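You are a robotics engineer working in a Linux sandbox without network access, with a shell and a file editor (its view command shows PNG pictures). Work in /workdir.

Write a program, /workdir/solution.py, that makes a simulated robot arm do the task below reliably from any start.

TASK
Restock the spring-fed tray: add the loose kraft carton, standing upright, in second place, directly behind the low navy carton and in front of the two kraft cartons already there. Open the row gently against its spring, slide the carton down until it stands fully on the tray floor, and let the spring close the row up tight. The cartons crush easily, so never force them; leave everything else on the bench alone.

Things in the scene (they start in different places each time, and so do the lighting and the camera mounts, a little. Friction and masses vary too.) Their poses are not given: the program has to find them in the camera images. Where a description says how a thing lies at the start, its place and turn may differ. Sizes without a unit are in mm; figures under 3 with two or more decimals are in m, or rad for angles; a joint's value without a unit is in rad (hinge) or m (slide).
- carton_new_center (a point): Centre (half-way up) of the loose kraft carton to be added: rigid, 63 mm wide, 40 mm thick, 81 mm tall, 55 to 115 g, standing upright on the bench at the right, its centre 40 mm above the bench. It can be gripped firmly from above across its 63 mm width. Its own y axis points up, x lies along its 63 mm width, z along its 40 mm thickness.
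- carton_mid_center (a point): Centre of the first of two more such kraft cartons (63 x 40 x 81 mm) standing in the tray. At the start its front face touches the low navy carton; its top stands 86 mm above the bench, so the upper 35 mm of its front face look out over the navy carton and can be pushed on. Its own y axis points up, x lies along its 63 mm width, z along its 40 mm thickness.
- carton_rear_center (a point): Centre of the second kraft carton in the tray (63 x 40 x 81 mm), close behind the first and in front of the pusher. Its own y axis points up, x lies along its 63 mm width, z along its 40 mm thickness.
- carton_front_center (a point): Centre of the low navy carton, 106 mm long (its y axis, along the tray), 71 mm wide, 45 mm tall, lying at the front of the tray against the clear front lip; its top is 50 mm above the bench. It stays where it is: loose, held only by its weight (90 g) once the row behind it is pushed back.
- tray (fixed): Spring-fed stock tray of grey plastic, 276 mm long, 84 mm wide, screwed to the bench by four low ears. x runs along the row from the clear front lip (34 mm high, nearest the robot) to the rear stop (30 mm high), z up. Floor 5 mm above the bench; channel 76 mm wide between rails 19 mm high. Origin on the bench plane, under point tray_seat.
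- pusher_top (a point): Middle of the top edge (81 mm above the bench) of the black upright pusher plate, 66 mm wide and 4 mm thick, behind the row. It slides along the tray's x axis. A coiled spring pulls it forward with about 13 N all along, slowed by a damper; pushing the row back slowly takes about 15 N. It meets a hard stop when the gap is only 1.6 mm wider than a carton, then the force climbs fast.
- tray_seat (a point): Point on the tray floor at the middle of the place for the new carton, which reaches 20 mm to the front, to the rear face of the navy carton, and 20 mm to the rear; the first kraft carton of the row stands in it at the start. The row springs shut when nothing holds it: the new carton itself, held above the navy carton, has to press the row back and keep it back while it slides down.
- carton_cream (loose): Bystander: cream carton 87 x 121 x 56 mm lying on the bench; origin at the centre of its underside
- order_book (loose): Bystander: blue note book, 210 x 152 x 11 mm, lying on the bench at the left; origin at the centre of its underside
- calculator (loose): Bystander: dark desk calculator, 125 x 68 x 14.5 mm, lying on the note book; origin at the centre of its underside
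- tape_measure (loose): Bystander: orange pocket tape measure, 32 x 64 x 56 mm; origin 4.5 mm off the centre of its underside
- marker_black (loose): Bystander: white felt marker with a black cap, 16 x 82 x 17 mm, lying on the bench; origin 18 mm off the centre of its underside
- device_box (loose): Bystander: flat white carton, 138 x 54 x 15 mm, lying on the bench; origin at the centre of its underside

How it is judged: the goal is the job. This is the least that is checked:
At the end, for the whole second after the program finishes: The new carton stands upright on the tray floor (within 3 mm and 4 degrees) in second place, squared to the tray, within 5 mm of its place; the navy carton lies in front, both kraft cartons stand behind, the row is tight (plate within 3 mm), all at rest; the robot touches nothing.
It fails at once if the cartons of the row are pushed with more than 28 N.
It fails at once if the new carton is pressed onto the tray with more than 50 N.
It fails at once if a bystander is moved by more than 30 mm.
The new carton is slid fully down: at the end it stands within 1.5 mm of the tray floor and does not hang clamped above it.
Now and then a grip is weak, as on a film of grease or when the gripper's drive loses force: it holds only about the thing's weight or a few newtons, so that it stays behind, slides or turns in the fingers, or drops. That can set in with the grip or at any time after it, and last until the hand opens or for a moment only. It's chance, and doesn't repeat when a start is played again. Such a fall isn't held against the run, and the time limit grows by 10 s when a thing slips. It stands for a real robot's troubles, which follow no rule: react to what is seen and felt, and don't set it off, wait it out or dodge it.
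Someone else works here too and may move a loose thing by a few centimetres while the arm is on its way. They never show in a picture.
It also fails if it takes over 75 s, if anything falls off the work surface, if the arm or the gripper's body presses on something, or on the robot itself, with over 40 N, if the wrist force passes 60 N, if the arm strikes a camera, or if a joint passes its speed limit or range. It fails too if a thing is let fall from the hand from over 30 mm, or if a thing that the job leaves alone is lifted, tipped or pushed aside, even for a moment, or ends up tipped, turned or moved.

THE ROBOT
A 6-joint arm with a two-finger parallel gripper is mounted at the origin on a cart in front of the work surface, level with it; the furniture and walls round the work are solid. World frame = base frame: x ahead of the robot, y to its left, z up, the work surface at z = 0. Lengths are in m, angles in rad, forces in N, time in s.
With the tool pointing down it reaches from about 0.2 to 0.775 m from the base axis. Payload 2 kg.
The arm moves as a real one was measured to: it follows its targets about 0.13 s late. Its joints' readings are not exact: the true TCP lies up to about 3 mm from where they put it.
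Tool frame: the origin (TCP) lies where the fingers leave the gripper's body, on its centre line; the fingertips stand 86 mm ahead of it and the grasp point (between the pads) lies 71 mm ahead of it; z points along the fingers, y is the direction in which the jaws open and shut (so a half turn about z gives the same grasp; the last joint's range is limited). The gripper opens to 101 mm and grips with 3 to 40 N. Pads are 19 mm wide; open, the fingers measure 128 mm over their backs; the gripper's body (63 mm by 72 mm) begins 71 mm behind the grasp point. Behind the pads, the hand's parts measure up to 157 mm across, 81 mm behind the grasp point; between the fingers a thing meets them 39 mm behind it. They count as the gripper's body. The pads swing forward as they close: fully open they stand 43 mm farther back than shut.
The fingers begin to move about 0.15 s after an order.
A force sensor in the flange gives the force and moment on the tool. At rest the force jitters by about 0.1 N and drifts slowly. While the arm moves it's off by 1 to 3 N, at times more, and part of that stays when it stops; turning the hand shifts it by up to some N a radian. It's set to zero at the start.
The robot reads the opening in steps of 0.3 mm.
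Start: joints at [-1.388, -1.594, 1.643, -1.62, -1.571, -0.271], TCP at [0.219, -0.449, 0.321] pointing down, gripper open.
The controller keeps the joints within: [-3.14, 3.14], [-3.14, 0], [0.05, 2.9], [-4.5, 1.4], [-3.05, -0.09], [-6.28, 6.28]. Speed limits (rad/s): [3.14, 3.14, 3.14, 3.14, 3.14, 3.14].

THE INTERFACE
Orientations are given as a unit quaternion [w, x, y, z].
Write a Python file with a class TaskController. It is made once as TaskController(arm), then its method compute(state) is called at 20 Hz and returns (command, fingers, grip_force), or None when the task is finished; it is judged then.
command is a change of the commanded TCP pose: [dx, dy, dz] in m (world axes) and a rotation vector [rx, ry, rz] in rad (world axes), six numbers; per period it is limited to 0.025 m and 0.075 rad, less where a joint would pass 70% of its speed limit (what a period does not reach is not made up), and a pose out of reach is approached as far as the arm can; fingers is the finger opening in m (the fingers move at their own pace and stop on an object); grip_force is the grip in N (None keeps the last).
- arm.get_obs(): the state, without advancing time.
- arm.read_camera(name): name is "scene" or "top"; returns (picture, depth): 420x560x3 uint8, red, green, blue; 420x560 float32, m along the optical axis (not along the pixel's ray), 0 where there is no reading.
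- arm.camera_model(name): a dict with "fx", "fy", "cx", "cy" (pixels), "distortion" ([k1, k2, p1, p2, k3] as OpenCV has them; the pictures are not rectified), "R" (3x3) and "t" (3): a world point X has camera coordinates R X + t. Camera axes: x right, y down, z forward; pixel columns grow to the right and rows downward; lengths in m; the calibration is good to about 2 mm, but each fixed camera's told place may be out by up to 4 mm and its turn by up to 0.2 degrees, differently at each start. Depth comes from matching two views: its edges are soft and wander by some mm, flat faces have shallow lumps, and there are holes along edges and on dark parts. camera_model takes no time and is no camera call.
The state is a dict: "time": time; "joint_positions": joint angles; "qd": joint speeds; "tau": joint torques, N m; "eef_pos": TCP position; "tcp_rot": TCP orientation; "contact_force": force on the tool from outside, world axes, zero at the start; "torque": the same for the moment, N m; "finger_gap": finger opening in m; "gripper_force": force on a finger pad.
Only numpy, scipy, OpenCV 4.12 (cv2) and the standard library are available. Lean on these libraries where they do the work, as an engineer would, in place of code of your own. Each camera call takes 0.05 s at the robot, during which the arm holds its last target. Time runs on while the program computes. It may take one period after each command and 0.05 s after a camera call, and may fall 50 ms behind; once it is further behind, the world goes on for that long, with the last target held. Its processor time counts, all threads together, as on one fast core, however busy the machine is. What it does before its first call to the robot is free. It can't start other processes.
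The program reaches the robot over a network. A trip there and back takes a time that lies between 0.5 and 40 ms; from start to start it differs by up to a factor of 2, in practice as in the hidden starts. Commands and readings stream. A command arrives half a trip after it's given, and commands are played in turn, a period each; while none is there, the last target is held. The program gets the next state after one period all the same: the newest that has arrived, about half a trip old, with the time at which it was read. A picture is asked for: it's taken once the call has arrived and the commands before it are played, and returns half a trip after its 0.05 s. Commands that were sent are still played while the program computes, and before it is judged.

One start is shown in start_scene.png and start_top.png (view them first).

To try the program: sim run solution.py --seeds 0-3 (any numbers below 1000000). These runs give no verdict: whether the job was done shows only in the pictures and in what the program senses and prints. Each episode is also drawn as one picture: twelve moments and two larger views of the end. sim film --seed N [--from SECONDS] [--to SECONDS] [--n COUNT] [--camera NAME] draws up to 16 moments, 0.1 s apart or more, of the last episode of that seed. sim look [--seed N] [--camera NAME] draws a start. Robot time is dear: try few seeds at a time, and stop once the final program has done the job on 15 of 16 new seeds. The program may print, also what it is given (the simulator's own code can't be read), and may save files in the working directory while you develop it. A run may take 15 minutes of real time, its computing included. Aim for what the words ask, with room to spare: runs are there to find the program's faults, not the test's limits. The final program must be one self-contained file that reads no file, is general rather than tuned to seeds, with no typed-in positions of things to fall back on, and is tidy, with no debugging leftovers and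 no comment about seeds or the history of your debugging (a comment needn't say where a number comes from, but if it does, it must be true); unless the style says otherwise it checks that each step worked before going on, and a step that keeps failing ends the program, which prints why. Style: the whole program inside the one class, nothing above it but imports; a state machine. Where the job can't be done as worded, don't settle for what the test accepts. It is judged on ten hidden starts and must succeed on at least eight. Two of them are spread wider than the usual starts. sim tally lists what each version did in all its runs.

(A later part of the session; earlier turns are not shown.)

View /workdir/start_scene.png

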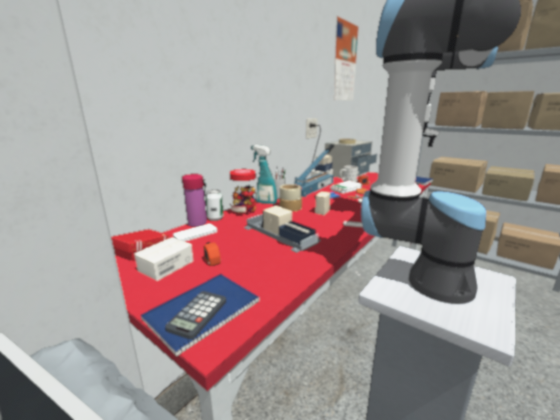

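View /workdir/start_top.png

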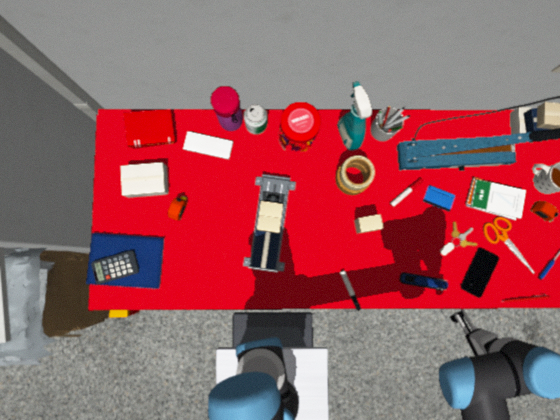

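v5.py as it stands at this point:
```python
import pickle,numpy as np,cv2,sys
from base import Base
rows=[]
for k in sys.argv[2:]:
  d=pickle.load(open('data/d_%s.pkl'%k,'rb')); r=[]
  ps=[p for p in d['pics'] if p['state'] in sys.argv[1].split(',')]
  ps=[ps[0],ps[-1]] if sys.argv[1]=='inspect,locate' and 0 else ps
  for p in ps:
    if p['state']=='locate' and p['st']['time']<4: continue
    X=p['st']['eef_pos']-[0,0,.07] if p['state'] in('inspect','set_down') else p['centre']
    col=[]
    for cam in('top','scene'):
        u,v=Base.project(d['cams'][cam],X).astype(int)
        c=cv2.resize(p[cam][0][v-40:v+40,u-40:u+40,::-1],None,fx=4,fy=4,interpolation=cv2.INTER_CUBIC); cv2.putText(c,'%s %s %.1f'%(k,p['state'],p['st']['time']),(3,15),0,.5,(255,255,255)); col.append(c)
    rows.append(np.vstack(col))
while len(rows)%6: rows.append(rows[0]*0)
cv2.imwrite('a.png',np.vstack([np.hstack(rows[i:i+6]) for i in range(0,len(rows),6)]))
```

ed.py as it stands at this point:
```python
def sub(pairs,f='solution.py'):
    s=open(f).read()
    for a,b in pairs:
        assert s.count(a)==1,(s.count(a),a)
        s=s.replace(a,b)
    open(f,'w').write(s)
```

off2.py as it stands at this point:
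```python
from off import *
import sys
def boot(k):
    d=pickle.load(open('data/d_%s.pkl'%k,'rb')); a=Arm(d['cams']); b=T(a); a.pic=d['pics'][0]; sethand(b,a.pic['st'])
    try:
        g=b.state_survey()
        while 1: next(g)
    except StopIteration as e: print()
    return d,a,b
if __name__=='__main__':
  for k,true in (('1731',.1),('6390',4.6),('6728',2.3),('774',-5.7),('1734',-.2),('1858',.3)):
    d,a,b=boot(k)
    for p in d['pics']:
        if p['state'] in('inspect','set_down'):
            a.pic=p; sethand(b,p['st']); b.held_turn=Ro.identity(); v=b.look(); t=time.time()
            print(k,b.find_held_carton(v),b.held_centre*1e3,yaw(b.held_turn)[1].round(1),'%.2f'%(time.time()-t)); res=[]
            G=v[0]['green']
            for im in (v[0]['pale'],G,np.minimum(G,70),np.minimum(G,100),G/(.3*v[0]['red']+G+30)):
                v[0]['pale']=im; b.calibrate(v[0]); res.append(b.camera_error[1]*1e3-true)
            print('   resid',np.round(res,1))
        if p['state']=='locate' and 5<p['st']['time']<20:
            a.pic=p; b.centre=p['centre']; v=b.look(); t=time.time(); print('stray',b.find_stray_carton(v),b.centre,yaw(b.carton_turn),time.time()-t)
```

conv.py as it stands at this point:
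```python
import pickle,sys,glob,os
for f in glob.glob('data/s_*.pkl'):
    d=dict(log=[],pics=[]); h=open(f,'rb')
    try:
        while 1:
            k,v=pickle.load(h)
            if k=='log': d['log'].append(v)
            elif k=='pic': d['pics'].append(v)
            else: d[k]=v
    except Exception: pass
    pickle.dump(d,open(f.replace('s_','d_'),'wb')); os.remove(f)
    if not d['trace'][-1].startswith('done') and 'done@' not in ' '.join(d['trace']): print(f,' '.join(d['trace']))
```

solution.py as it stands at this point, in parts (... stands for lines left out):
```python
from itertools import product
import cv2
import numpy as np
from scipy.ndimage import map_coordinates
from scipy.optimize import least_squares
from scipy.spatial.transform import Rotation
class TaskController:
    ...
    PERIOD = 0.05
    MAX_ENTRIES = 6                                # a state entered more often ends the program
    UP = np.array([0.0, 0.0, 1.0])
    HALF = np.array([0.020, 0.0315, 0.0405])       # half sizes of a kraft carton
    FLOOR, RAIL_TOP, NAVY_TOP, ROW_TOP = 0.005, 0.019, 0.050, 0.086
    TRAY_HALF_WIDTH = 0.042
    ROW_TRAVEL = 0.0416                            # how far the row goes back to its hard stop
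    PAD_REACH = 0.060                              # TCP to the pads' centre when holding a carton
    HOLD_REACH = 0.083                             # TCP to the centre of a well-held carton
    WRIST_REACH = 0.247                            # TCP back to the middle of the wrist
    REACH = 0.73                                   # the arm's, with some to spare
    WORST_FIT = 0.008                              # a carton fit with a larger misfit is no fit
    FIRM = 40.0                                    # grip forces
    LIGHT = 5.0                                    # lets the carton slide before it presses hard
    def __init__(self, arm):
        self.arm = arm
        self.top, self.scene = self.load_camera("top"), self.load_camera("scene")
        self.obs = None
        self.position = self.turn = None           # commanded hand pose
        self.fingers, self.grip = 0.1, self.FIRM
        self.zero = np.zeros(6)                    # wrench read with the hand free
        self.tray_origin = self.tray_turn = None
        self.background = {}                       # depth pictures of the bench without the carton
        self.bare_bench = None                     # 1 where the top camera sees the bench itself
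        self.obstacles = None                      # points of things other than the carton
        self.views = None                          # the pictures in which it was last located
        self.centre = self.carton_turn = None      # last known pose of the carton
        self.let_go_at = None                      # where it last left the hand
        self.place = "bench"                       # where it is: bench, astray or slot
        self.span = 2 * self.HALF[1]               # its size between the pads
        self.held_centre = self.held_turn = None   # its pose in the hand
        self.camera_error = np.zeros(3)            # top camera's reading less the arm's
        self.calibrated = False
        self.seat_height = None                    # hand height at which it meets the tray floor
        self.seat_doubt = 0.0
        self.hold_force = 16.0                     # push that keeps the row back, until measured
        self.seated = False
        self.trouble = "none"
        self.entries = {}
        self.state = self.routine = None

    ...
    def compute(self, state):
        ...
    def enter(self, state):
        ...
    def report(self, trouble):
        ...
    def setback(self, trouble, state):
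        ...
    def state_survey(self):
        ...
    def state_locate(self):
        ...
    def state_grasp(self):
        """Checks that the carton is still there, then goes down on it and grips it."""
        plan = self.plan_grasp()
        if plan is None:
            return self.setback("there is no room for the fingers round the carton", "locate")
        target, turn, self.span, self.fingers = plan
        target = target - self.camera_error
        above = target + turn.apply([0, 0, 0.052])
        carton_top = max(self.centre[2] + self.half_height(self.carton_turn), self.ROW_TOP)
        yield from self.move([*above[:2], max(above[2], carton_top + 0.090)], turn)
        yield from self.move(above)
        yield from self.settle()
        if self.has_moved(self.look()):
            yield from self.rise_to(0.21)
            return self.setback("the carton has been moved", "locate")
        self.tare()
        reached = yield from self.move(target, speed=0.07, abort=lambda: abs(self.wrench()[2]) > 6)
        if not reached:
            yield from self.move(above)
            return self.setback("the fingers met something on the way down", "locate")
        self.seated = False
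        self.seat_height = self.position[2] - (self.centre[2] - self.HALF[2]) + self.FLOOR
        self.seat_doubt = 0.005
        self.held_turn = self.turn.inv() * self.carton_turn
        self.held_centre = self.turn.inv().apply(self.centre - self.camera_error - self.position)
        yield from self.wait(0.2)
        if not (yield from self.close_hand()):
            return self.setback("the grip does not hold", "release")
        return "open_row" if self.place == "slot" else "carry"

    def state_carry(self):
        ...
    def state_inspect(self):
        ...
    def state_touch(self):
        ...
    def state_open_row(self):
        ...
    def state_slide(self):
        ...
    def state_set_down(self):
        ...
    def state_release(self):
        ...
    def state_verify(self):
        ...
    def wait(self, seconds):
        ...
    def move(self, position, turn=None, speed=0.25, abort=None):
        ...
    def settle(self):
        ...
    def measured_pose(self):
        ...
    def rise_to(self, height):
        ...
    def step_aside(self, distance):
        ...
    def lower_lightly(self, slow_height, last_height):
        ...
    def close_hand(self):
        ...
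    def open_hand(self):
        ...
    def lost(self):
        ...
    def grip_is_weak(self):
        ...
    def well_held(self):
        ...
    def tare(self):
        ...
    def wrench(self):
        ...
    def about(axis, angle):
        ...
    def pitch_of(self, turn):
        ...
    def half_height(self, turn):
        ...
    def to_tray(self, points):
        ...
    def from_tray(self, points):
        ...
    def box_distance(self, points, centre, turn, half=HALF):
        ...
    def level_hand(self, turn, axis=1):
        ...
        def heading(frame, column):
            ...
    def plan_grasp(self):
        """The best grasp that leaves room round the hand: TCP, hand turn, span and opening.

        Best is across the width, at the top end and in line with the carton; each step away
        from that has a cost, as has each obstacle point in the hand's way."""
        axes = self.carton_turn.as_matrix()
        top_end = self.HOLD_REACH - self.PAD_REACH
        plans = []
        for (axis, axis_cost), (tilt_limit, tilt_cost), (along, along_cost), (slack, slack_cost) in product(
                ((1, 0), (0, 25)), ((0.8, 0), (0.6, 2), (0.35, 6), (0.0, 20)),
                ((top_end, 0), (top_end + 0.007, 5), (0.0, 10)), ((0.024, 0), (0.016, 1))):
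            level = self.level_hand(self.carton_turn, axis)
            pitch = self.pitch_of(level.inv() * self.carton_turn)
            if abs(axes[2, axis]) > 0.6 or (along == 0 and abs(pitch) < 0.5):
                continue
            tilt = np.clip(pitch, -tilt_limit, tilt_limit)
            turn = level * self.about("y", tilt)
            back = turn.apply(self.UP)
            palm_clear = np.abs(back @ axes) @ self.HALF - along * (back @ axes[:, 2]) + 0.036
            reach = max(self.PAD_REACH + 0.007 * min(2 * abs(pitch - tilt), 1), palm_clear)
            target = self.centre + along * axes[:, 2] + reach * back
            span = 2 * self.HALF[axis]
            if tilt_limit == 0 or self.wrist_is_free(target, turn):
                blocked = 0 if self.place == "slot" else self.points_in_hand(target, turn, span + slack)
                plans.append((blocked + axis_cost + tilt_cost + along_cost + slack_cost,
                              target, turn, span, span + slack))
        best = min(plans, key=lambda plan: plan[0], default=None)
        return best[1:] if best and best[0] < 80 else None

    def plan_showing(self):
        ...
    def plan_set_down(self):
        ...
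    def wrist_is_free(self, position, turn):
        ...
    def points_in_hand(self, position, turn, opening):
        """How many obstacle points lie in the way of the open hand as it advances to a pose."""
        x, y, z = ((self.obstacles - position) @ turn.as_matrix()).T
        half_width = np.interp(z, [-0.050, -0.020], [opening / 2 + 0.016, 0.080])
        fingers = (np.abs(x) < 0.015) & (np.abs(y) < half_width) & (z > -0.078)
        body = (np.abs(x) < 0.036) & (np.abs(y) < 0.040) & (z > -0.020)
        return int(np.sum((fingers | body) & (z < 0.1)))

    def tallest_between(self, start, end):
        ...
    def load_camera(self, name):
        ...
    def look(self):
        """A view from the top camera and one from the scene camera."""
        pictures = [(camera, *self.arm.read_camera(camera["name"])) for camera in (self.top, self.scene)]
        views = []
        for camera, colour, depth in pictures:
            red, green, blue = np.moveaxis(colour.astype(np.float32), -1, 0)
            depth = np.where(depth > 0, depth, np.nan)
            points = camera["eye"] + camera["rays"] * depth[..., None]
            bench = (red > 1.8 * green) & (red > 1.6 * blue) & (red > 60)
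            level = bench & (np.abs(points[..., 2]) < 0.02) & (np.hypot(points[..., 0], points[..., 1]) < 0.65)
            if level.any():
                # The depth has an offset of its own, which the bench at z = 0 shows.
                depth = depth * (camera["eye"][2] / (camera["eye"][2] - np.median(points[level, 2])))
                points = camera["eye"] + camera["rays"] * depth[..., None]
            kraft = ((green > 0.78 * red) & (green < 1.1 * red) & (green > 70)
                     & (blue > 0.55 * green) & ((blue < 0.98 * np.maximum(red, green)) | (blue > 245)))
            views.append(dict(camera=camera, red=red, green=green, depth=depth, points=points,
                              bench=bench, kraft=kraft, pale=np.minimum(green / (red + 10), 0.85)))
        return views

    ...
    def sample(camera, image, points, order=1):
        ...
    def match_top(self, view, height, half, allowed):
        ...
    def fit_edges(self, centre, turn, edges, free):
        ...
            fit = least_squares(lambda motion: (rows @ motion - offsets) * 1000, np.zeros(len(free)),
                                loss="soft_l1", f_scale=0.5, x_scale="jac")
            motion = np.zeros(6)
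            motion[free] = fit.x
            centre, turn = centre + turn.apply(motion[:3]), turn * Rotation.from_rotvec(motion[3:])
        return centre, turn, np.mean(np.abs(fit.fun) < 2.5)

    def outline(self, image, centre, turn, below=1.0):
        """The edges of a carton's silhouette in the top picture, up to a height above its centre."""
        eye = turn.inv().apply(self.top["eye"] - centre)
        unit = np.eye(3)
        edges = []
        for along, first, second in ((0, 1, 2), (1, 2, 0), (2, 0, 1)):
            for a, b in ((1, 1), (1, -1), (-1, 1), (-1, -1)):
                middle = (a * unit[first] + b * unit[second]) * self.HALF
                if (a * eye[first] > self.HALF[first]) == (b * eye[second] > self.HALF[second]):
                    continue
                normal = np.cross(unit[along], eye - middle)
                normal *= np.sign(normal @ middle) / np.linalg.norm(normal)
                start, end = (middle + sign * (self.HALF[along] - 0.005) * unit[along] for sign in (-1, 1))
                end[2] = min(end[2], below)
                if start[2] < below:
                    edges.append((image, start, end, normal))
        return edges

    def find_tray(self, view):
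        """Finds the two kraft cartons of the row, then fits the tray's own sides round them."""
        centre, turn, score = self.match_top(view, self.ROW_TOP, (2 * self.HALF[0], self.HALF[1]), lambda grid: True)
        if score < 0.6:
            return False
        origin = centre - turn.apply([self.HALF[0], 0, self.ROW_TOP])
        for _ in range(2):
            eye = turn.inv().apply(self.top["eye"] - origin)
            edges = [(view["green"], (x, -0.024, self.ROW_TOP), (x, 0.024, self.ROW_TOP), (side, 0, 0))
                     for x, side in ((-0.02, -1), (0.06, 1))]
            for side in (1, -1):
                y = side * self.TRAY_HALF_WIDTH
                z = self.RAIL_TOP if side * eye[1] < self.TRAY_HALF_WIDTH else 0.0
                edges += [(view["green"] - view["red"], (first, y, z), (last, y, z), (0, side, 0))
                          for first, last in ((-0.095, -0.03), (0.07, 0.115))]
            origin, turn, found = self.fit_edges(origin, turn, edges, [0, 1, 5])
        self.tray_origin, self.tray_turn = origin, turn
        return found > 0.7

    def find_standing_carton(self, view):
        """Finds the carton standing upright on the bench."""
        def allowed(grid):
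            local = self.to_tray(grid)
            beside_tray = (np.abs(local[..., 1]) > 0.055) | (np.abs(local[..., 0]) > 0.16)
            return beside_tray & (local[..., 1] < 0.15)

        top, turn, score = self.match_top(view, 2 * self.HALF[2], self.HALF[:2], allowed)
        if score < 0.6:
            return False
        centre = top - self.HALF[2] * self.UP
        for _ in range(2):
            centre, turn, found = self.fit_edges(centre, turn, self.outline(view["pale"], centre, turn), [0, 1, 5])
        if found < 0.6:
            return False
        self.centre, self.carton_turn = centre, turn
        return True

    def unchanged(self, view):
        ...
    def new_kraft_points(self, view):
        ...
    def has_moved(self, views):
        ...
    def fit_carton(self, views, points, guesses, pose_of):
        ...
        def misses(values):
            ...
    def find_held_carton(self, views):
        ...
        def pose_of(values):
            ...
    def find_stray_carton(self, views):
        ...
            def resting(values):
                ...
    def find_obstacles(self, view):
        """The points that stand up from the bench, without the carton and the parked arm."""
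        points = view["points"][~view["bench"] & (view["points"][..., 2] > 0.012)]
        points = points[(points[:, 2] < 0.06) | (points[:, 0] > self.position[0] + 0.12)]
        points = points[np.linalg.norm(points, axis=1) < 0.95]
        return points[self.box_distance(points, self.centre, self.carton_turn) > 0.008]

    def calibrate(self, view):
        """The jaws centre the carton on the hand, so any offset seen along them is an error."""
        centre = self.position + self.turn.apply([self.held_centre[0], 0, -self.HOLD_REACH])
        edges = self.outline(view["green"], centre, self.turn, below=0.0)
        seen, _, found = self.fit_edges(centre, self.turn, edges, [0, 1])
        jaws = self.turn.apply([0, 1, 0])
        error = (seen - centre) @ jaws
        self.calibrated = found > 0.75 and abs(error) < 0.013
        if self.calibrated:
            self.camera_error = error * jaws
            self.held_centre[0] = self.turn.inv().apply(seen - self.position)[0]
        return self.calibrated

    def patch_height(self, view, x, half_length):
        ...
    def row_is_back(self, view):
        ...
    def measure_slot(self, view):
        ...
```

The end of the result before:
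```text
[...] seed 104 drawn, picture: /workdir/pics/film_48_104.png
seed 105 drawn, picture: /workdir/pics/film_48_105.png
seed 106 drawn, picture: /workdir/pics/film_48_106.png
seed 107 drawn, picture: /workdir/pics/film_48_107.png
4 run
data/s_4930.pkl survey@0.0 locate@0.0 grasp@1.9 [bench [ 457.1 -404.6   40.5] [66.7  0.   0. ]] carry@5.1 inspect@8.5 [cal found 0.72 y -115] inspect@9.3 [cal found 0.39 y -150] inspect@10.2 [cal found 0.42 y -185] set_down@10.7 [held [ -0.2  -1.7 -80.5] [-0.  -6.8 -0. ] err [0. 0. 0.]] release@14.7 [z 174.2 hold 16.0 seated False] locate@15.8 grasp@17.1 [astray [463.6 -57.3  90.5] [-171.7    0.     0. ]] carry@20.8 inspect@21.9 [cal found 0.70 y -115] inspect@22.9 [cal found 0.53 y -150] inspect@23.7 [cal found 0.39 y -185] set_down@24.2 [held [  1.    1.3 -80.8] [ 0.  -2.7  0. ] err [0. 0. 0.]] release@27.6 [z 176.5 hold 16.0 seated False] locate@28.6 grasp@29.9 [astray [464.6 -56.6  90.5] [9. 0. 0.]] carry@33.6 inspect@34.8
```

```bash
cd /workdir; python3 v5.py inspect 4930 39791 43664 774 15496 29786
```

View /workdir/a.png

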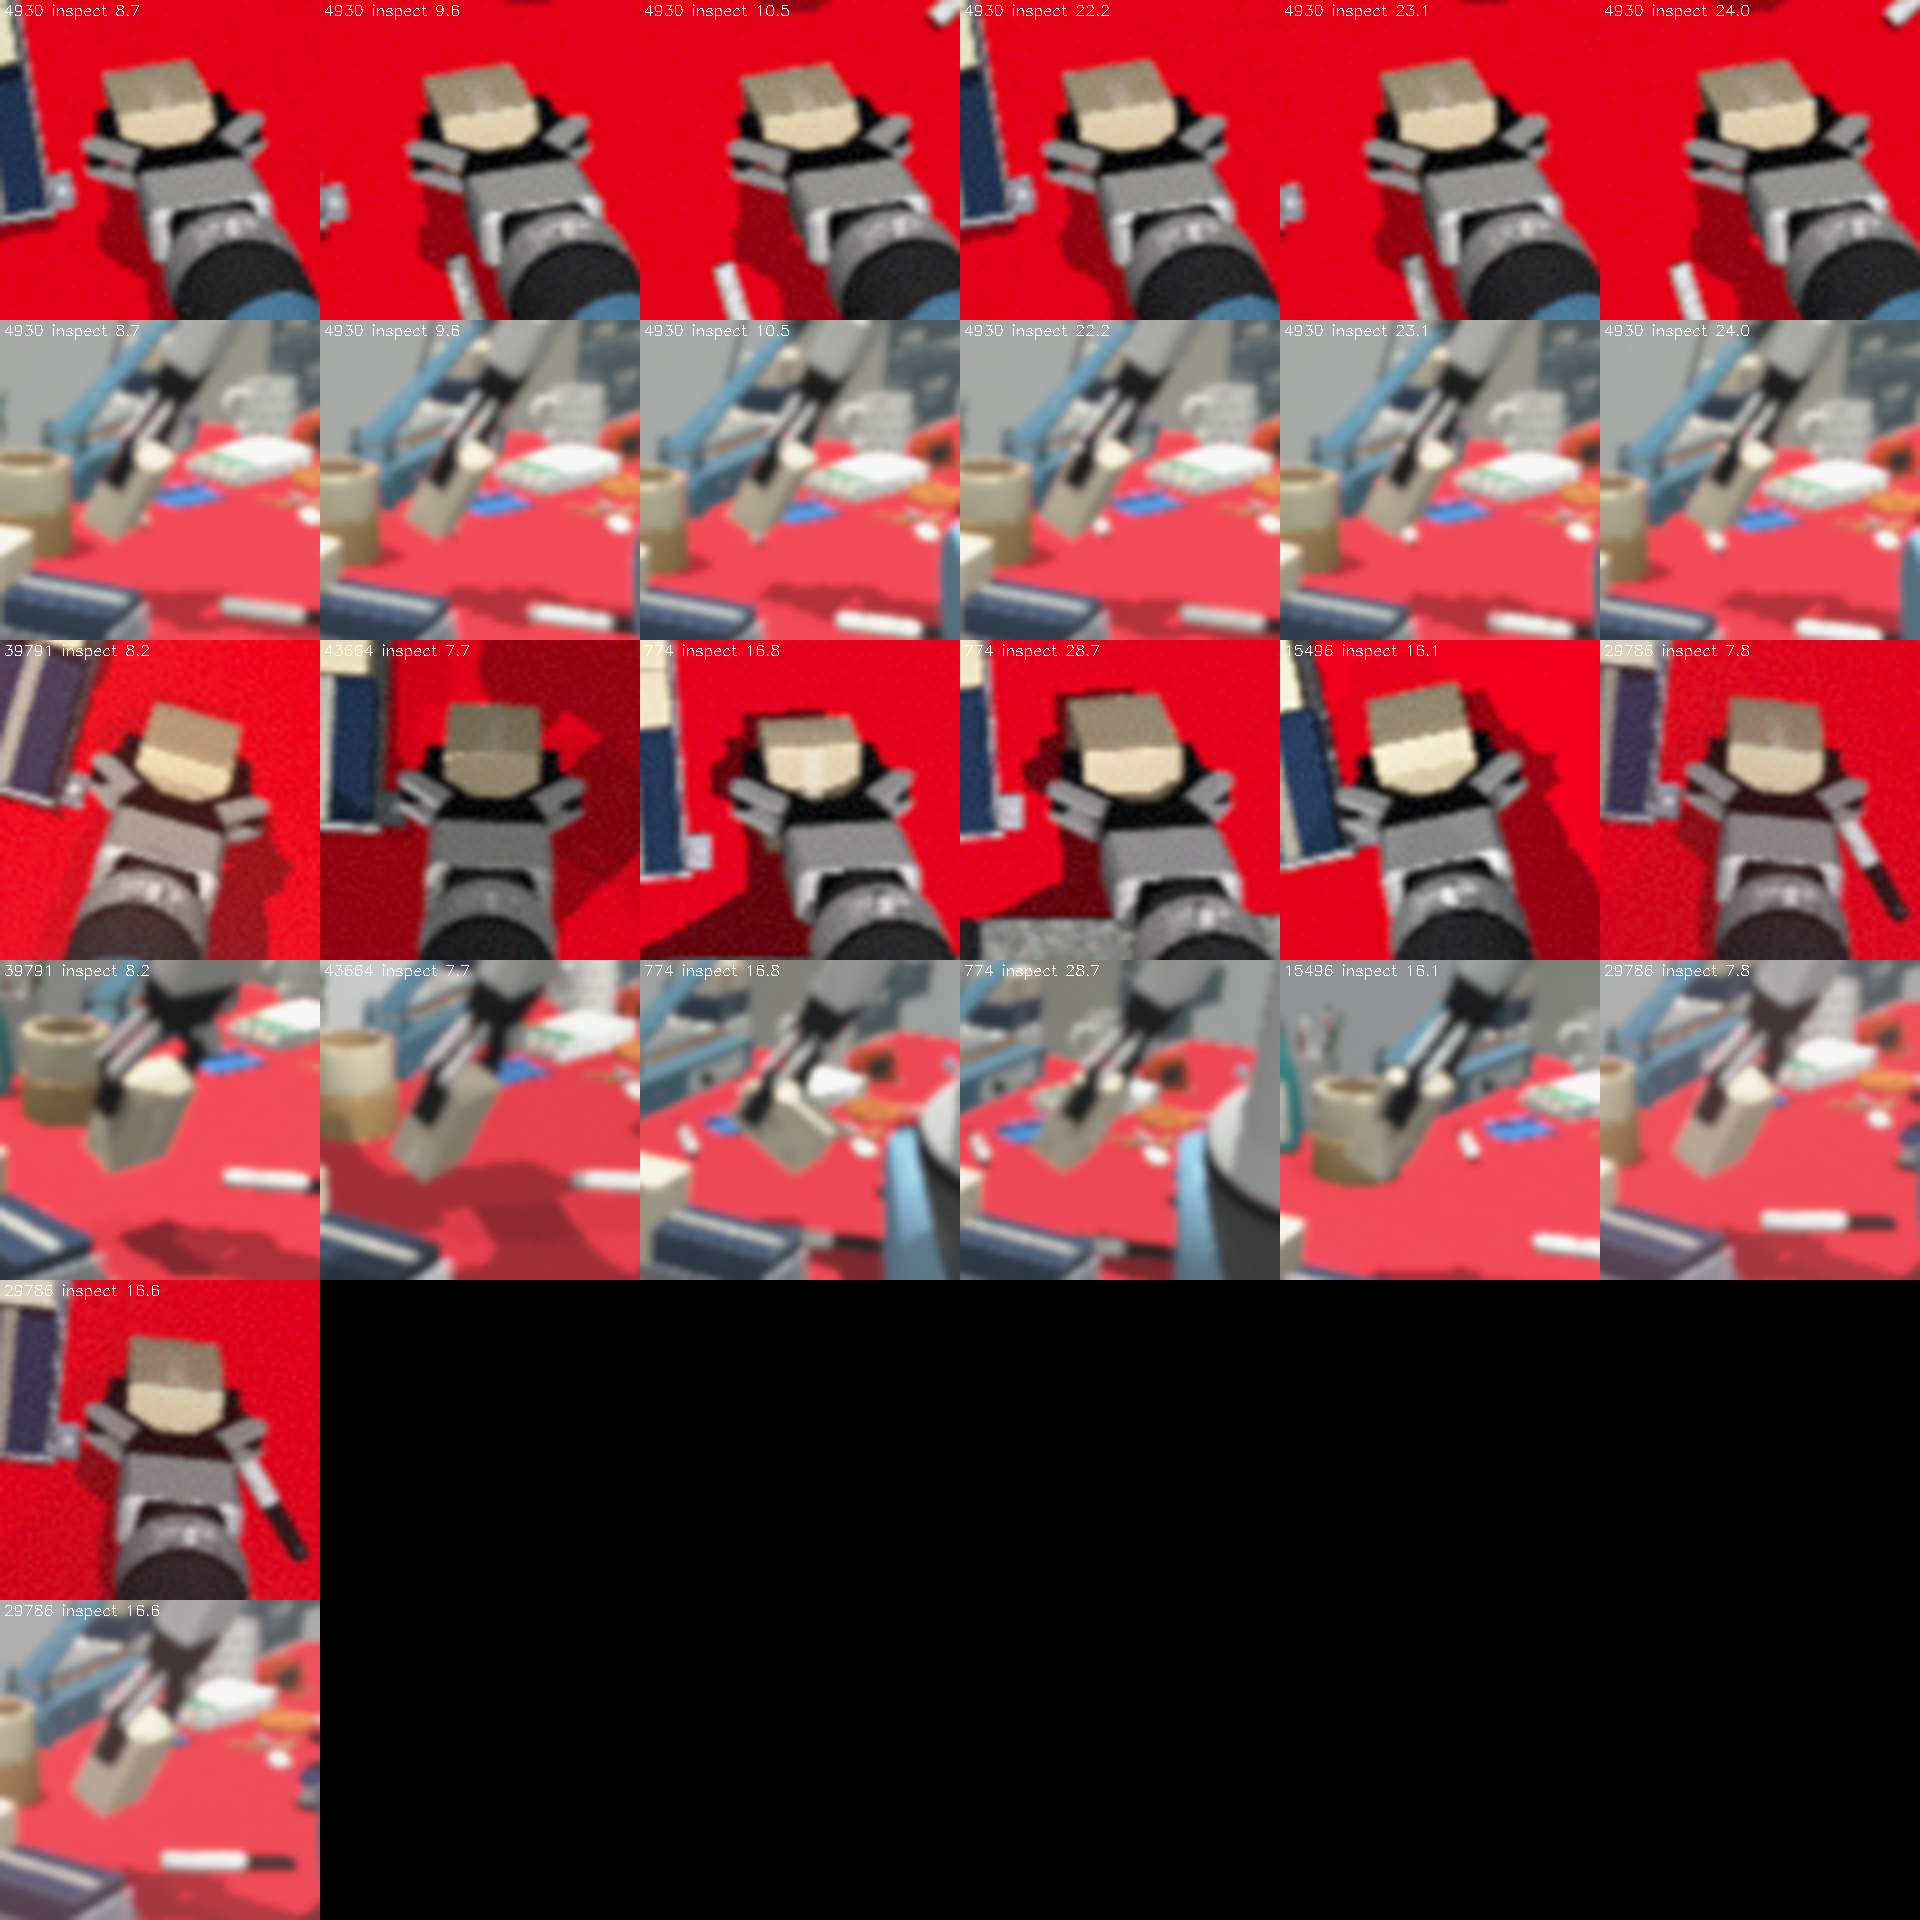

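```bash
cd /workdir; cat > e.py <<'E'
from ed import sub
sub([
('''    def outline(self, image, centre, turn, below=1.0):
        """The edges of a carton's silhouette in the top picture, up to a height above its centre."""''','''    def outline(self, image, centre, turn, beyond=-1.0):
        """The edges of a carton's silhouette in the top picture, as far as they lie more than a
        distance beyond its centre along the tray."""'''),
('''                start, end = (middle + sign * (self.HALF[along] - 0.005) * unit[along] for sign in (-1, 1))
                end[2] = min(end[2], below)
                if start[2] < below:
                    edges.append((image, start, end, normal))
''','''                points = middle + np.linspace(-1, 1, 30)[:, None] * (self.HALF[along] - 0.005) * unit[along]
                points = points[(self.tray_turn.inv() * turn).apply(points)[:, 0] > beyond]
                if len(points) > 1:
                    edges.append((image, points[0], points[-1], normal))
'''),
('''centre, self.turn, below=0.0)''','''centre, self.turn, beyond=0.016)   # the end clear of the fingers'''),
('''        seen, _, found = self.fit_edges(centre, self.turn, edges, [0, 1])
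''','''        seen, _, found = self.fit_edges(centre, self.turn, edges, [0, 1])
'''),
])
E
python3 e.py; cat > off6.py <<'E'
from off2 import *
import re
for f in sorted(glob.glob('data/d_*.pkl')):
    k=f[7:-4]; d,a,b=boot(k); tr=' '.join(d.get('trace',[]))
    e=re.findall(r'err \[\s*(\S+)\s+(\S+)',tr); o=re.findall(r'off (\S+)\]',tr)
    true=float(e[-1][1])+float(o[-1]) if e and o else np.nan
    for p in d['pics'][2:]:
        if p['state']=='inspect':
            a.pic=p; sethand(b,p['st']); b.held_centre,b.held_turn=p['held']; b.span=p.get('span',.063); v=b.look(); b.find_held_carton(v)
            if b.well_held(): print('>>',k,b.calibrate(v[0]),'err %.1f true %.1f lead %.1f'%(b.camera_error[1]*1e3,true,b.held_centre[0]*1e3),'y %.2f'%b.position[1])
E
python3 off6.py | grep '>>'
```

```text
 1.5 found 1.00>> 15496 True err 6.8 true 6.0 lead 8.3 y -0.02
 1.6 found 1.00>> 1731 True err 0.8 true 0.3 lead 2.9 y -0.06
 1.8 2.3 1.7 found 1.00>> 1734 True err -0.6 true -0.5 lead -0.4 y -0.04
 1.8 2.3 1.7 found 1.00>> 1734b True err -0.6 true -0.5 lead -0.4 y -0.04
 9.7 found 1.00>> 1858 True err -1.4 true -0.7 lead -0.3 y 0.06
 2.0 1.6 found 1.00>> 1858 True err -0.2 true -0.7 lead -3.6 y 0.06
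 1.9 found 1.00>> 24530 True err -0.1 true -0.1 lead 3.1 y -0.04
 1.7 found 1.00>> 26005 True err 2.6 true 2.3 lead 1.7 y -0.06
 1.9 found 1.00>> 27043 True err 6.4 true 6.1 lead 5.9 y -0.02
 1.7 found 1.00>> 29786 True err -2.5 true -2.5 lead 0.1 y -0.11
 1.9 found 1.00>> 29786 True err -2.7 true -2.5 lead 0.8 y -0.11
 1.5 found 1.00>> 31203 True err -0.7 true -0.9 lead 1.1 y -0.08
 1.9 found 1.00>> 39791 True err -6.4 true -6.5 lead -4.0 y -0.01
 1.7 found 1.00>> 43664 True err -3.1 true -3.7 lead -3.7 y -0.04
 2.1 found 1.00>> 4930 True err -3.8 true nan lead -3.1 y -0.17
 2.2 found 0.95>> 4930 True err -3.6 true nan lead -3.1 y -0.21
 2.4 2.2 found 1.00>> 4930 True err -3.6 true nan lead -0.7 y -0.17
 1.9 found 0.93>> 4930 True err -3.5 true nan lead -0.8 y -0.21
 2.3 found 0.90>> 4930 True err -3.4 true nan lead -1.0 y -0.24
 1.9 found 1.00>> 5616 True err -2.1 true -1.5 lead -0.0 y -0.05
 1.7 found 1.00>> 6390 True err 3.9 true 4.2 lead 4.3 y -0.06
 1.3 found 1.00>> 6728 True err 1.6 true 1.3 lead 2.5 y 0.02
 2.6 2.2 found 0.95>> 774 True err -4.1 true -4.8 lead 2.0 y -0.21
```

```bash
cd /workdir; cat > e.py <<'E'
from ed import sub
sub([
('''        target, turn, self.span, self.fingers = plan
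''','''        target, turn, self.span, self.fingers = plan
        tight = self.points_in_hand(target, turn, self.fingers + 0.008) > 5
'''),
('''        reached = yield from self.move(target, speed=0.07, abort=lambda: abs(self.wrench()[2]) > 6)
        if not reached:
''','''        reached = yield from self.move(target, speed=0.015 if tight else 0.07,
                                       abort=lambda: np.linalg.norm(self.wrench()[:3]) > 6)
        if not reached:
            self.clearance += 0.005
'''),
('''blocked = 0 if self.place == "slot" else self.points_in_hand(target, turn, span + slack)''','''blocked = self.points_in_hand(target, turn, span + slack)'''),
('''        x, y, z = ((self.obstacles - position) @ turn.as_matrix()).T
        half_width = np.interp(z, [-0.050, -0.020], [opening / 2 + 0.016, 0.080])
        fingers = (np.abs(x) < 0.015) &''','''        if self.place == "slot":
            return 0
        x, y, z = ((self.obstacles - position) @ turn.as_matrix()).T
        half_width = np.interp(z, [-0.050, -0.005], [opening / 2 + 0.016, 0.080]) + self.clearance
        fingers = (np.abs(x) < 0.015 + self.clearance) &'''),
('''        self.camera_error = np.zeros(3) ''','''        self.clearance = 0.0                       # extra room round the fingers, after a bump
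        self.camera_error = np.zeros(3) '''),
('((1, 0), (0, 25))','((1, 0), (0, 20))'),
('self.carton_turn) > 0.008]','self.carton_turn) > 0.011]'),
('''allowed)
        if score < 0.6:''','''allowed)
        if score < 0.55:'''),
('''        if found < 0.6:
            return False''','''        if found < 0.5:
            return False'''),
])
E
python3 e.py; cat > off7.py <<'E'
from off2 import *
for f in sorted(glob.glob('data/d_*.pkl')):
    k=f[7:-4]; d,a,b=boot(k); p=b.plan_grasp(); print('   tight',b.points_in_hand(p[0],p[1],p[3]+.008),p[3],b.tray_origin[:2])
    a.pic=d['pics'][-1]; v=b.look(); print('absent:',end=''); print(b.find_standing_carton(v[0]))
E
python3 off7.py | paste - - - | sed 's/  */ /g'; sim run dev.py --seeds 107; python3 conv.py
```

```text
 match 0.93 found 1.00 found 1.00 match 0.97 found 0.97 found 0.97	 tight 1 0.087 [0.4749 0.1192]	absent: match 0.34False
 match 0.90 found 1.00 found 1.00 match 0.91 found 1.00 found 1.00	 tight 0 0.087 [0.5151 0.0182]	absent: match 0.51False
 match 0.93 found 1.00 found 1.00 match 0.93 found 0.98 found 0.99	 tight 0 0.087 [0.4947 0.0426]	absent: match 0.35False
 match 0.93 found 1.00 found 1.00 match 0.93 found 0.98 found 0.99	 tight 0 0.087 [0.4947 0.0426]	absent: match 0.35False
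 match 0.91 found 1.00 found 1.00 match 0.95 found 0.99 found 1.00	 tight 0 0.087 [0.4932 0.1609]	absent: match 0.30False
 match 0.94 found 1.00 found 1.00 match 0.90 found 1.00 found 1.00	 tight 0 0.087 [0.4995 0.0538]	absent: match 0.28False
 match 0.84 found 0.82 found 0.83 match 0.91 found 0.95 found 0.94	 tight 0 0.087 [0.4696 0.0406]	absent: match 0.33False
 match 0.94 found 1.00 found 1.00 match 0.87 found 0.89 found 0.90	 tight 0 0.087 [0.4999 0.0945]	absent: match 0.34False
 match 0.91 found 1.00 found 1.00 match 0.96 found 1.00 found 1.00	 tight 0 0.087 [ 0.5011 -0.0065]	absent: match 0.32False
 match 0.99 found 1.00 found 1.00 match 0.97 found 1.00 found 1.00	 tight 0 0.087 [0.5329 0.0431]	absent: match 0.54False
 match 0.94 found 1.00 found 1.00 match 0.90 found 1.00 found 1.00	 tight 0 0.087 [0.5212 0.0682]	absent: match 0.50False
 match 0.90 found 1.00 found 1.00 match 0.87 found 1.00 found 1.00	 tight 0 0.087 [0.4871 0.0738]	absent: match 0.48False
 match 0.82 found 1.00 found 1.00 match 0.87 found 1.00 found 1.00	 tight 0 0.087 [ 0.5341 -0.0427]	absent: match 0.30False
 match 0.93 found 0.99 found 0.99 match 0.93 found 1.00 found 1.00	 tight 0 0.087 [0.4932 0.0352]	absent: match 0.37False
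 match 0.92 found 1.00 found 1.00 match 0.86 found 0.97 found 0.97	 tight 0 0.087 [0.4883 0.0829]	absent: match 0.38False
 match 0.95 found 0.90 found 0.90 match 0.85 found 0.86 found 0.86	 tight 0 0.087 [0.4701 0.108 ]	absent: match 0.51False
 match 0.96 found 1.00 found 1.00 match 0.97 found 1.00 found 1.00	 tight 0 0.087 [ 0.4511 -0.0904]	absent: match 0.36False
seed 107: ran (29.95 s, 0.24 s of it while the program computed)
  peaks (forces smoothed over 0.04 s; joint_speed as a share of its limit): {'wrist_N': 22.27, 'joint_speed': 0.47}
  printed:
    key 4930 None
    Done: the carton is in second place, 0.2 mm off the tray's centre line.
    survey@0.0 locate@0.0 grasp@1.8 [bench [ 457.1 -404.5   40.5] [66.6  0.   0. ]] carry@5.0 inspect@8.4 [cal found 1.00 y -115] touch@8.9 [held [ -3.1  -2.  -79.9] [0.  0.9 0. ] err [ 0.5 -3.6  0. ]] open_row@12.7 [seat 128.7] slide@17.4 release@25.9 [z 128.9 hold 15.6 seated True] verify@27.3 [slot rise 0.0 off -0.2] done@28.5
    open_row max push 16.4 press 8.3; slide max push 17.4 press 14.8; 
seed 107 drawn, picture: /workdir/pics/film_49_107.png
1 run
```

```bash
cd /workdir; sed -i 's/if score < 0.55:/if score < 0.62:/' solution.py; cat > off8.py <<'E'
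from off2 import *
T.match_top=TC.match_top
class U(TC):
    def fit_edges(s,*a):
        r=super().fit_edges(*a); s.f=r[2]; return r
for f in sorted(glob.glob('data/d_*.pkl')):
    d=pickle.load(open(f,'rb')); a=Arm(d['cams']); b=U(a); a.pic=d['pics'][0]; v=b.look()[0]; G,R=v['green'],v['red']; out=[]
    for im in (G-R,100*v['pale'],np.maximum(G-R,-110),100*(G-R)/(R+G+100)):
        b.find_tray(dict(v,red=G-im)); fo=b.f
        e=[(G,(-.12,s*.0066,.05),(-.028,s*.0066,.05),(0,s,0)) for s in(1,-1)]
        c,t,_=b.fit_edges(b.from_tray([0,0,0]),b.tray_turn,e,[1,5])
        out.append('%.2f %5.1f %5.2f'%(fo,b.to_tray(c+t.apply([-.07,0,0]))[1]*1e3,np.degrees((b.tray_turn.inv()*t).as_rotvec()[2])))
    print(f[7:12],' | '.join(out))
E
python3 off8.py
```

```text
15496 1.00   0.8  0.11 | 0.97   0.3  0.12 | 0.97   1.3 -0.04 | 1.00   0.4  0.13
1731. 1.00   0.7  0.31 | 1.00   0.2  0.30 | 1.00   1.1  0.17 | 0.98   0.1  0.44
1734. 1.00   0.6  0.03 | 1.00   0.4  0.05 | 0.98   0.9 -0.09 | 1.00   0.5  0.01
1734b 1.00   0.6  0.03 | 1.00   0.4  0.05 | 0.98   0.9 -0.09 | 1.00   0.5  0.01
1858. 1.00   0.6 -0.13 | 0.98   0.7 -0.23 | 0.91   1.0 -0.23 | 1.00   0.7 -0.23
24530 1.00   0.3  0.12 | 1.00   0.2  0.16 | 1.00   0.3  0.06 | 1.00   0.3  0.12
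26005 0.83   1.2  0.17 | 0.99   0.4  0.33 | 1.00   1.8  0.07 | 0.95   0.5  0.21
27043 1.00   0.2  0.55 | 0.98  -0.1  0.63 | 0.93   1.0  0.22 | 0.99  -0.2  0.67
29786 1.00   0.2  0.07 | 0.99   0.2  0.03 | 1.00   0.4  0.02 | 1.00   0.3  0.02
31203 1.00  -0.5  0.23 | 0.99   0.7 -0.05 | 1.00  -0.3  0.19 | 1.00   0.4  0.05
39791 1.00   1.4  0.09 | 0.98   0.5  0.12 | 1.00   1.4  0.11 | 1.00   0.6  0.25
43664 1.00   0.7 -0.19 | 0.95   0.2  0.01 | 0.99   1.3 -0.26 | 1.00   0.4 -0.11
4930. 1.00   0.4 -0.04 | 0.99   0.3 -0.02 | 1.00   0.4 -0.07 | 1.00   0.4 -0.10
5616. 0.99   0.3 -0.08 | 0.99   0.2 -0.08 | 1.00   0.5 -0.31 | 0.99   0.3 -0.13
6390. 1.00   0.0 -0.08 | 0.99   0.5 -0.29 | 1.00  -0.2 -0.01 | 1.00   0.5 -0.21
6728. 0.90   0.5  0.33 | 0.98  -0.1  0.28 | 1.00   1.6  0.18 | 0.99   0.2  0.24
774.p 1.00  -0.1  0.17 | 0.99  -0.0  0.15 | 1.00  -0.3  0.29 | 0.99   0.0  0.14
```

```bash
cd /workdir; cat > e.py <<'E'
from ed import sub
sub([
('(view["green"] - view["red"], (first','(view["pale"], (first'),
('''        """A view from the top camera and one from the scene camera."""''','''        """A view from the top camera and one from the scene camera.

        Besides depth and world points each has masks of the red bench and of kraft-coloured
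        pixels, and "pale", an image in which the bench is dark whether lit or in shadow."""'''),
])
E
python3 e.py; awk 'length>120' solution.py; sed -n '285,480p' solution.py; wc -l solution.py
```

```text
            wrench = self.wrench()
            push, press = -wrench[0], wrench[2]
            reached = self.obs["eef_pos"][2]
            inside = reached < edge_height - 0.002 or self.place == "slot"
            if self.grip_is_weak() or push < 6:
                inside = inside or reached < edge_height + 0.0005
                trouble = "the carton gave way in the fingers"
                break
            if height < self.seat_height - self.seat_doubt - 0.003:
                trouble = "the tray floor was not felt"
                break
            if press > friction * min(push, self.hold_force + 2) + 3.5:
                self.seated = abs(reached - self.seat_height) < self.seat_doubt + 0.001
                trouble = "the carton is caught above the tray floor"
                break
            near_floor = height < self.seat_height + self.seat_doubt
            if first_height - reached > 0.0008 and not near_floor and (inside or reached > edge_height + 0.001):
                ratios.append(press / push)
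            if len(ratios) >= 4:
                friction = np.median(ratios[-10:])
            # The arm is stiff and lags, so it creeps wherever the carton could meet something.
            speed = min(0.022, 0.003 + 8 * max(edge_height - 0.005 - reached, 0),
                        0.0045 + 5 * max(height - rail_height - 0.002, 0), 0.0015 if near_floor else 1)
            height -= speed * self.PERIOD
            # Once the carton is in, the row's own friction helps to keep it back.
            wanted = self.hold_force - (2.5 if inside else 0.0)
            shift = np.clip(shift + 2e-5 * (wanted - push), -0.0018, 0.0005)
            yield np.r_[start[:2], height] + self.tray_turn.apply([shift, 0, 0]), self.turn
        if self.seated:
            yield np.r_[self.position[:2], min(reached, height + 0.0002)], self.turn
            yield from self.wait(0.2)
            return "release"
        self.report(trouble)
        yield np.r_[self.position[:2], reached + 0.0005], self.turn
        if inside:
            return "release"
        yield from self.move(self.position + self.tray_turn.apply([-0.06, 0, 0]), speed=0.08)
        return "set_down"

    def state_set_down(self):
        """Stands the carton on the navy one, however it sits in the fingers."""
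        self.grip = self.FIRM
        yield from self.wait(0.25)
        self.find_held_carton(self.look())
        yield from self.wait(self.PERIOD)
        if self.lost():
            return self.setback("the carton has left the fingers", "release")
        standing, turn = self.plan_set_down()
        if abs(self.to_tray(self.position)[1]) > 0.03 or abs(self.pitch_of(self.held_turn)) > 0.2:
            rise = max(self.NAVY_TOP + 0.062 - (self.position + self.turn.apply(self.held_centre))[2], 0)
            yield from self.move(self.position + rise * self.UP, speed=0.1, abort=self.lost)
            yield from self.move(standing + 0.018 * self.UP, turn, speed=0.18, abort=self.lost)
        yield from self.lower_lightly(standing[2] + 0.008, standing[2] + 0.001)
        return "release"

    def state_release(self):
        """Opens the fingers and draws them back along their own length."""
        position, turn = self.measured_pose()
        self.centre = self.let_go_at = position + turn.apply(self.held_centre)
        self.place = "astray"
        yield from self.open_hand()
        yield from self.move(self.position + self.turn.apply([0, 0, 0.055]), speed=0.15)
        yield from self.rise_to(0.20)
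        return "verify" if self.seated else "locate"

    def state_verify(self):
        """Checks in the top picture that the carton is flush with the row and on its centre line."""
        yield from self.step_aside(0.19)
        view = self.look()[0]
        if not self.row_is_back(view):
            return self.setback("the row is not three cartons long", "locate")
        rise, offset = self.measure_slot(view)
        if rise < 0.008 and abs(offset) < 0.005:
            print(f"Done: the carton is in second place, {abs(offset) * 1000:.1f} mm off the tray's centre line.")
            return "done"
        trouble = f"the carton stands {rise * 1000:.0f} mm high and {offset * 1000:.0f} mm off the centre line"
        return self.setback(trouble, "locate" if self.entries["verify"] == 1 else "failed")

    # ------------------------------------------------------------------ motion and feel

    def wait(self, seconds):
        for _ in range(round(seconds / self.PERIOD)):
            yield self.position, self.turn

    def move(self, position, turn=None, speed=0.25, abort=None):
        """Smooth straight move; returns False if abort() cut it short."""
        start, start_turn = self.position, self.turn
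        line = np.asarray(position) - start
        twist = np.zeros(3) if turn is None else (turn * start_turn.inv()).as_rotvec()
        length, angle = np.linalg.norm(line), np.linalg.norm(twist)
        duration = max(1.5 * length / speed, 1.5 * angle / 1.2, 2.2 * np.sqrt(length), 0.9 * np.sqrt(angle))
        steps = int(np.ceil(duration / self.PERIOD))
        for step in range(1, steps + 1):
            if abort and abort():
                return False
            share = (step / steps) ** 2 * (3 - 2 * step / steps)
            yield start + share * line, Rotation.from_rotvec(share * twist) * start_turn
        return True

    def settle(self):
        """Lets the free hand come to rest, and makes up any motion that the arm has left out."""
        for _ in range(2):
            yield from self.wait(0.25)
            for _ in range(10):
                if np.abs(self.obs["qd"]).max() < 0.015:
                    break
                yield from self.wait(self.PERIOD)
            wanted = self.position, self.turn
            position, turn = self.measured_pose()
            if np.linalg.norm(position - wanted[0]) < 0.001 and (turn.inv() * wanted[1]).magnitude() < 0.005:
                return
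            self.position, self.turn = position, turn
            yield from self.move(*wanted, speed=0.1)

    def measured_pose(self):
        tool = Rotation.from_quat(self.obs["tcp_rot"], scalar_first=True)
        return np.array(self.obs["eef_pos"]), tool * self.about("x", np.pi)

    def rise_to(self, height):
        yield from self.move([*self.position[:2], max(height, self.position[2])])

    def step_aside(self, distance):
        """Takes the open hand to the right of where the carton is thought to be."""
        aside = [min(self.centre[0], self.tray_origin[0] + 0.02), self.centre[1] - distance, 0.14 + 0.6 * distance]
        aside[0] = min(aside[0], np.sqrt(max(self.REACH ** 2 - aside[1] ** 2, 0.05)))
        self.fingers = 0.087
        turn = self.level_hand(self.carton_turn if self.place == "bench" else self.turn)
        yield from self.move(aside, turn, speed=0.35)
        yield from self.settle()

    def lower_lightly(self, slow_height, last_height):
        """Lowers the lightly gripped carton until it stands; returns whether that was felt."""
        while self.grip > self.LIGHT:               # gradually: a sudden drop lets the carton slip
            self.grip = max(0.75 * self.grip, self.LIGHT)
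            yield from self.wait(self.PERIOD)
        yield from self.settle()
        self.tare()
        while self.position[2] > last_height and self.wrench()[2] < 3 and not self.lost():
            speed = 0.022 if self.position[2] > slow_height else 0.005
            yield self.position - speed * self.PERIOD * self.UP, self.turn
        yield from self.wait(0.2)
        return self.wrench()[2] > 2.5

    def close_hand(self):
        """Grips; returns whether the pads press firmly on something of the expected size."""
        self.fingers, self.grip = self.span - 0.018, self.FIRM
        yield from self.wait(0.4)
        for _ in range(12):
            yield from self.wait(self.PERIOD)
            if abs(self.obs["finger_gap"] - self.span) < 0.003 and not self.grip_is_weak():
                return True
        return False

    def open_hand(self):
        self.fingers = self.span + 0.016
        yield from self.wait(0.5)

    def lost(self):
        return self.obs["finger_gap"] < self.span - 0.005

    def grip_is_weak(self):
        return self.lost() or self.obs["gripper_force"] < 0.5 * self.grip

    def well_held(self):
        """Whether the carton hangs straight and deep enough in the fingers to push with."""
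        offset = self.held_centre + self.HOLD_REACH * self.UP
        return (self.span > 2 * self.HALF[0] + 0.01 and self.held_turn.apply(self.UP)[2] > np.cos(0.15)
                and abs(offset[0]) < 0.016 and abs(offset[2]) < 0.012)

    def tare(self):
        self.zero = np.r_[self.obs["contact_force"], self.obs["torque"]]

    def wrench(self):
        """Force and moment on the hand since the last tare, in tray axes."""
        change = np.r_[self.obs["contact_force"], self.obs["torque"]] - self.zero
        return self.tray_turn.inv().apply(change.reshape(2, 3)).ravel()

    # ------------------------------------------------------------------ geometry and planning

    @staticmethod
    def about(axis, angle):
        return Rotation.from_euler(axis, angle)

    def pitch_of(self, turn):
        """The angle about y by which a frame's z axis leans."""
        upward = turn.apply(self.UP)
        return np.arctan2(upward[0], upward[2])

    def half_height(self, turn):
        return np.abs(turn.as_matrix()[2]) @ self.HALF

    def to_tray(self, points):
        return (points - self.tray_origin) @ self.tray_turn.as_matrix()

    def from_tray(self, points):
        return self.tray_origin + self.tray_turn.apply(points)
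873 solution.py
```

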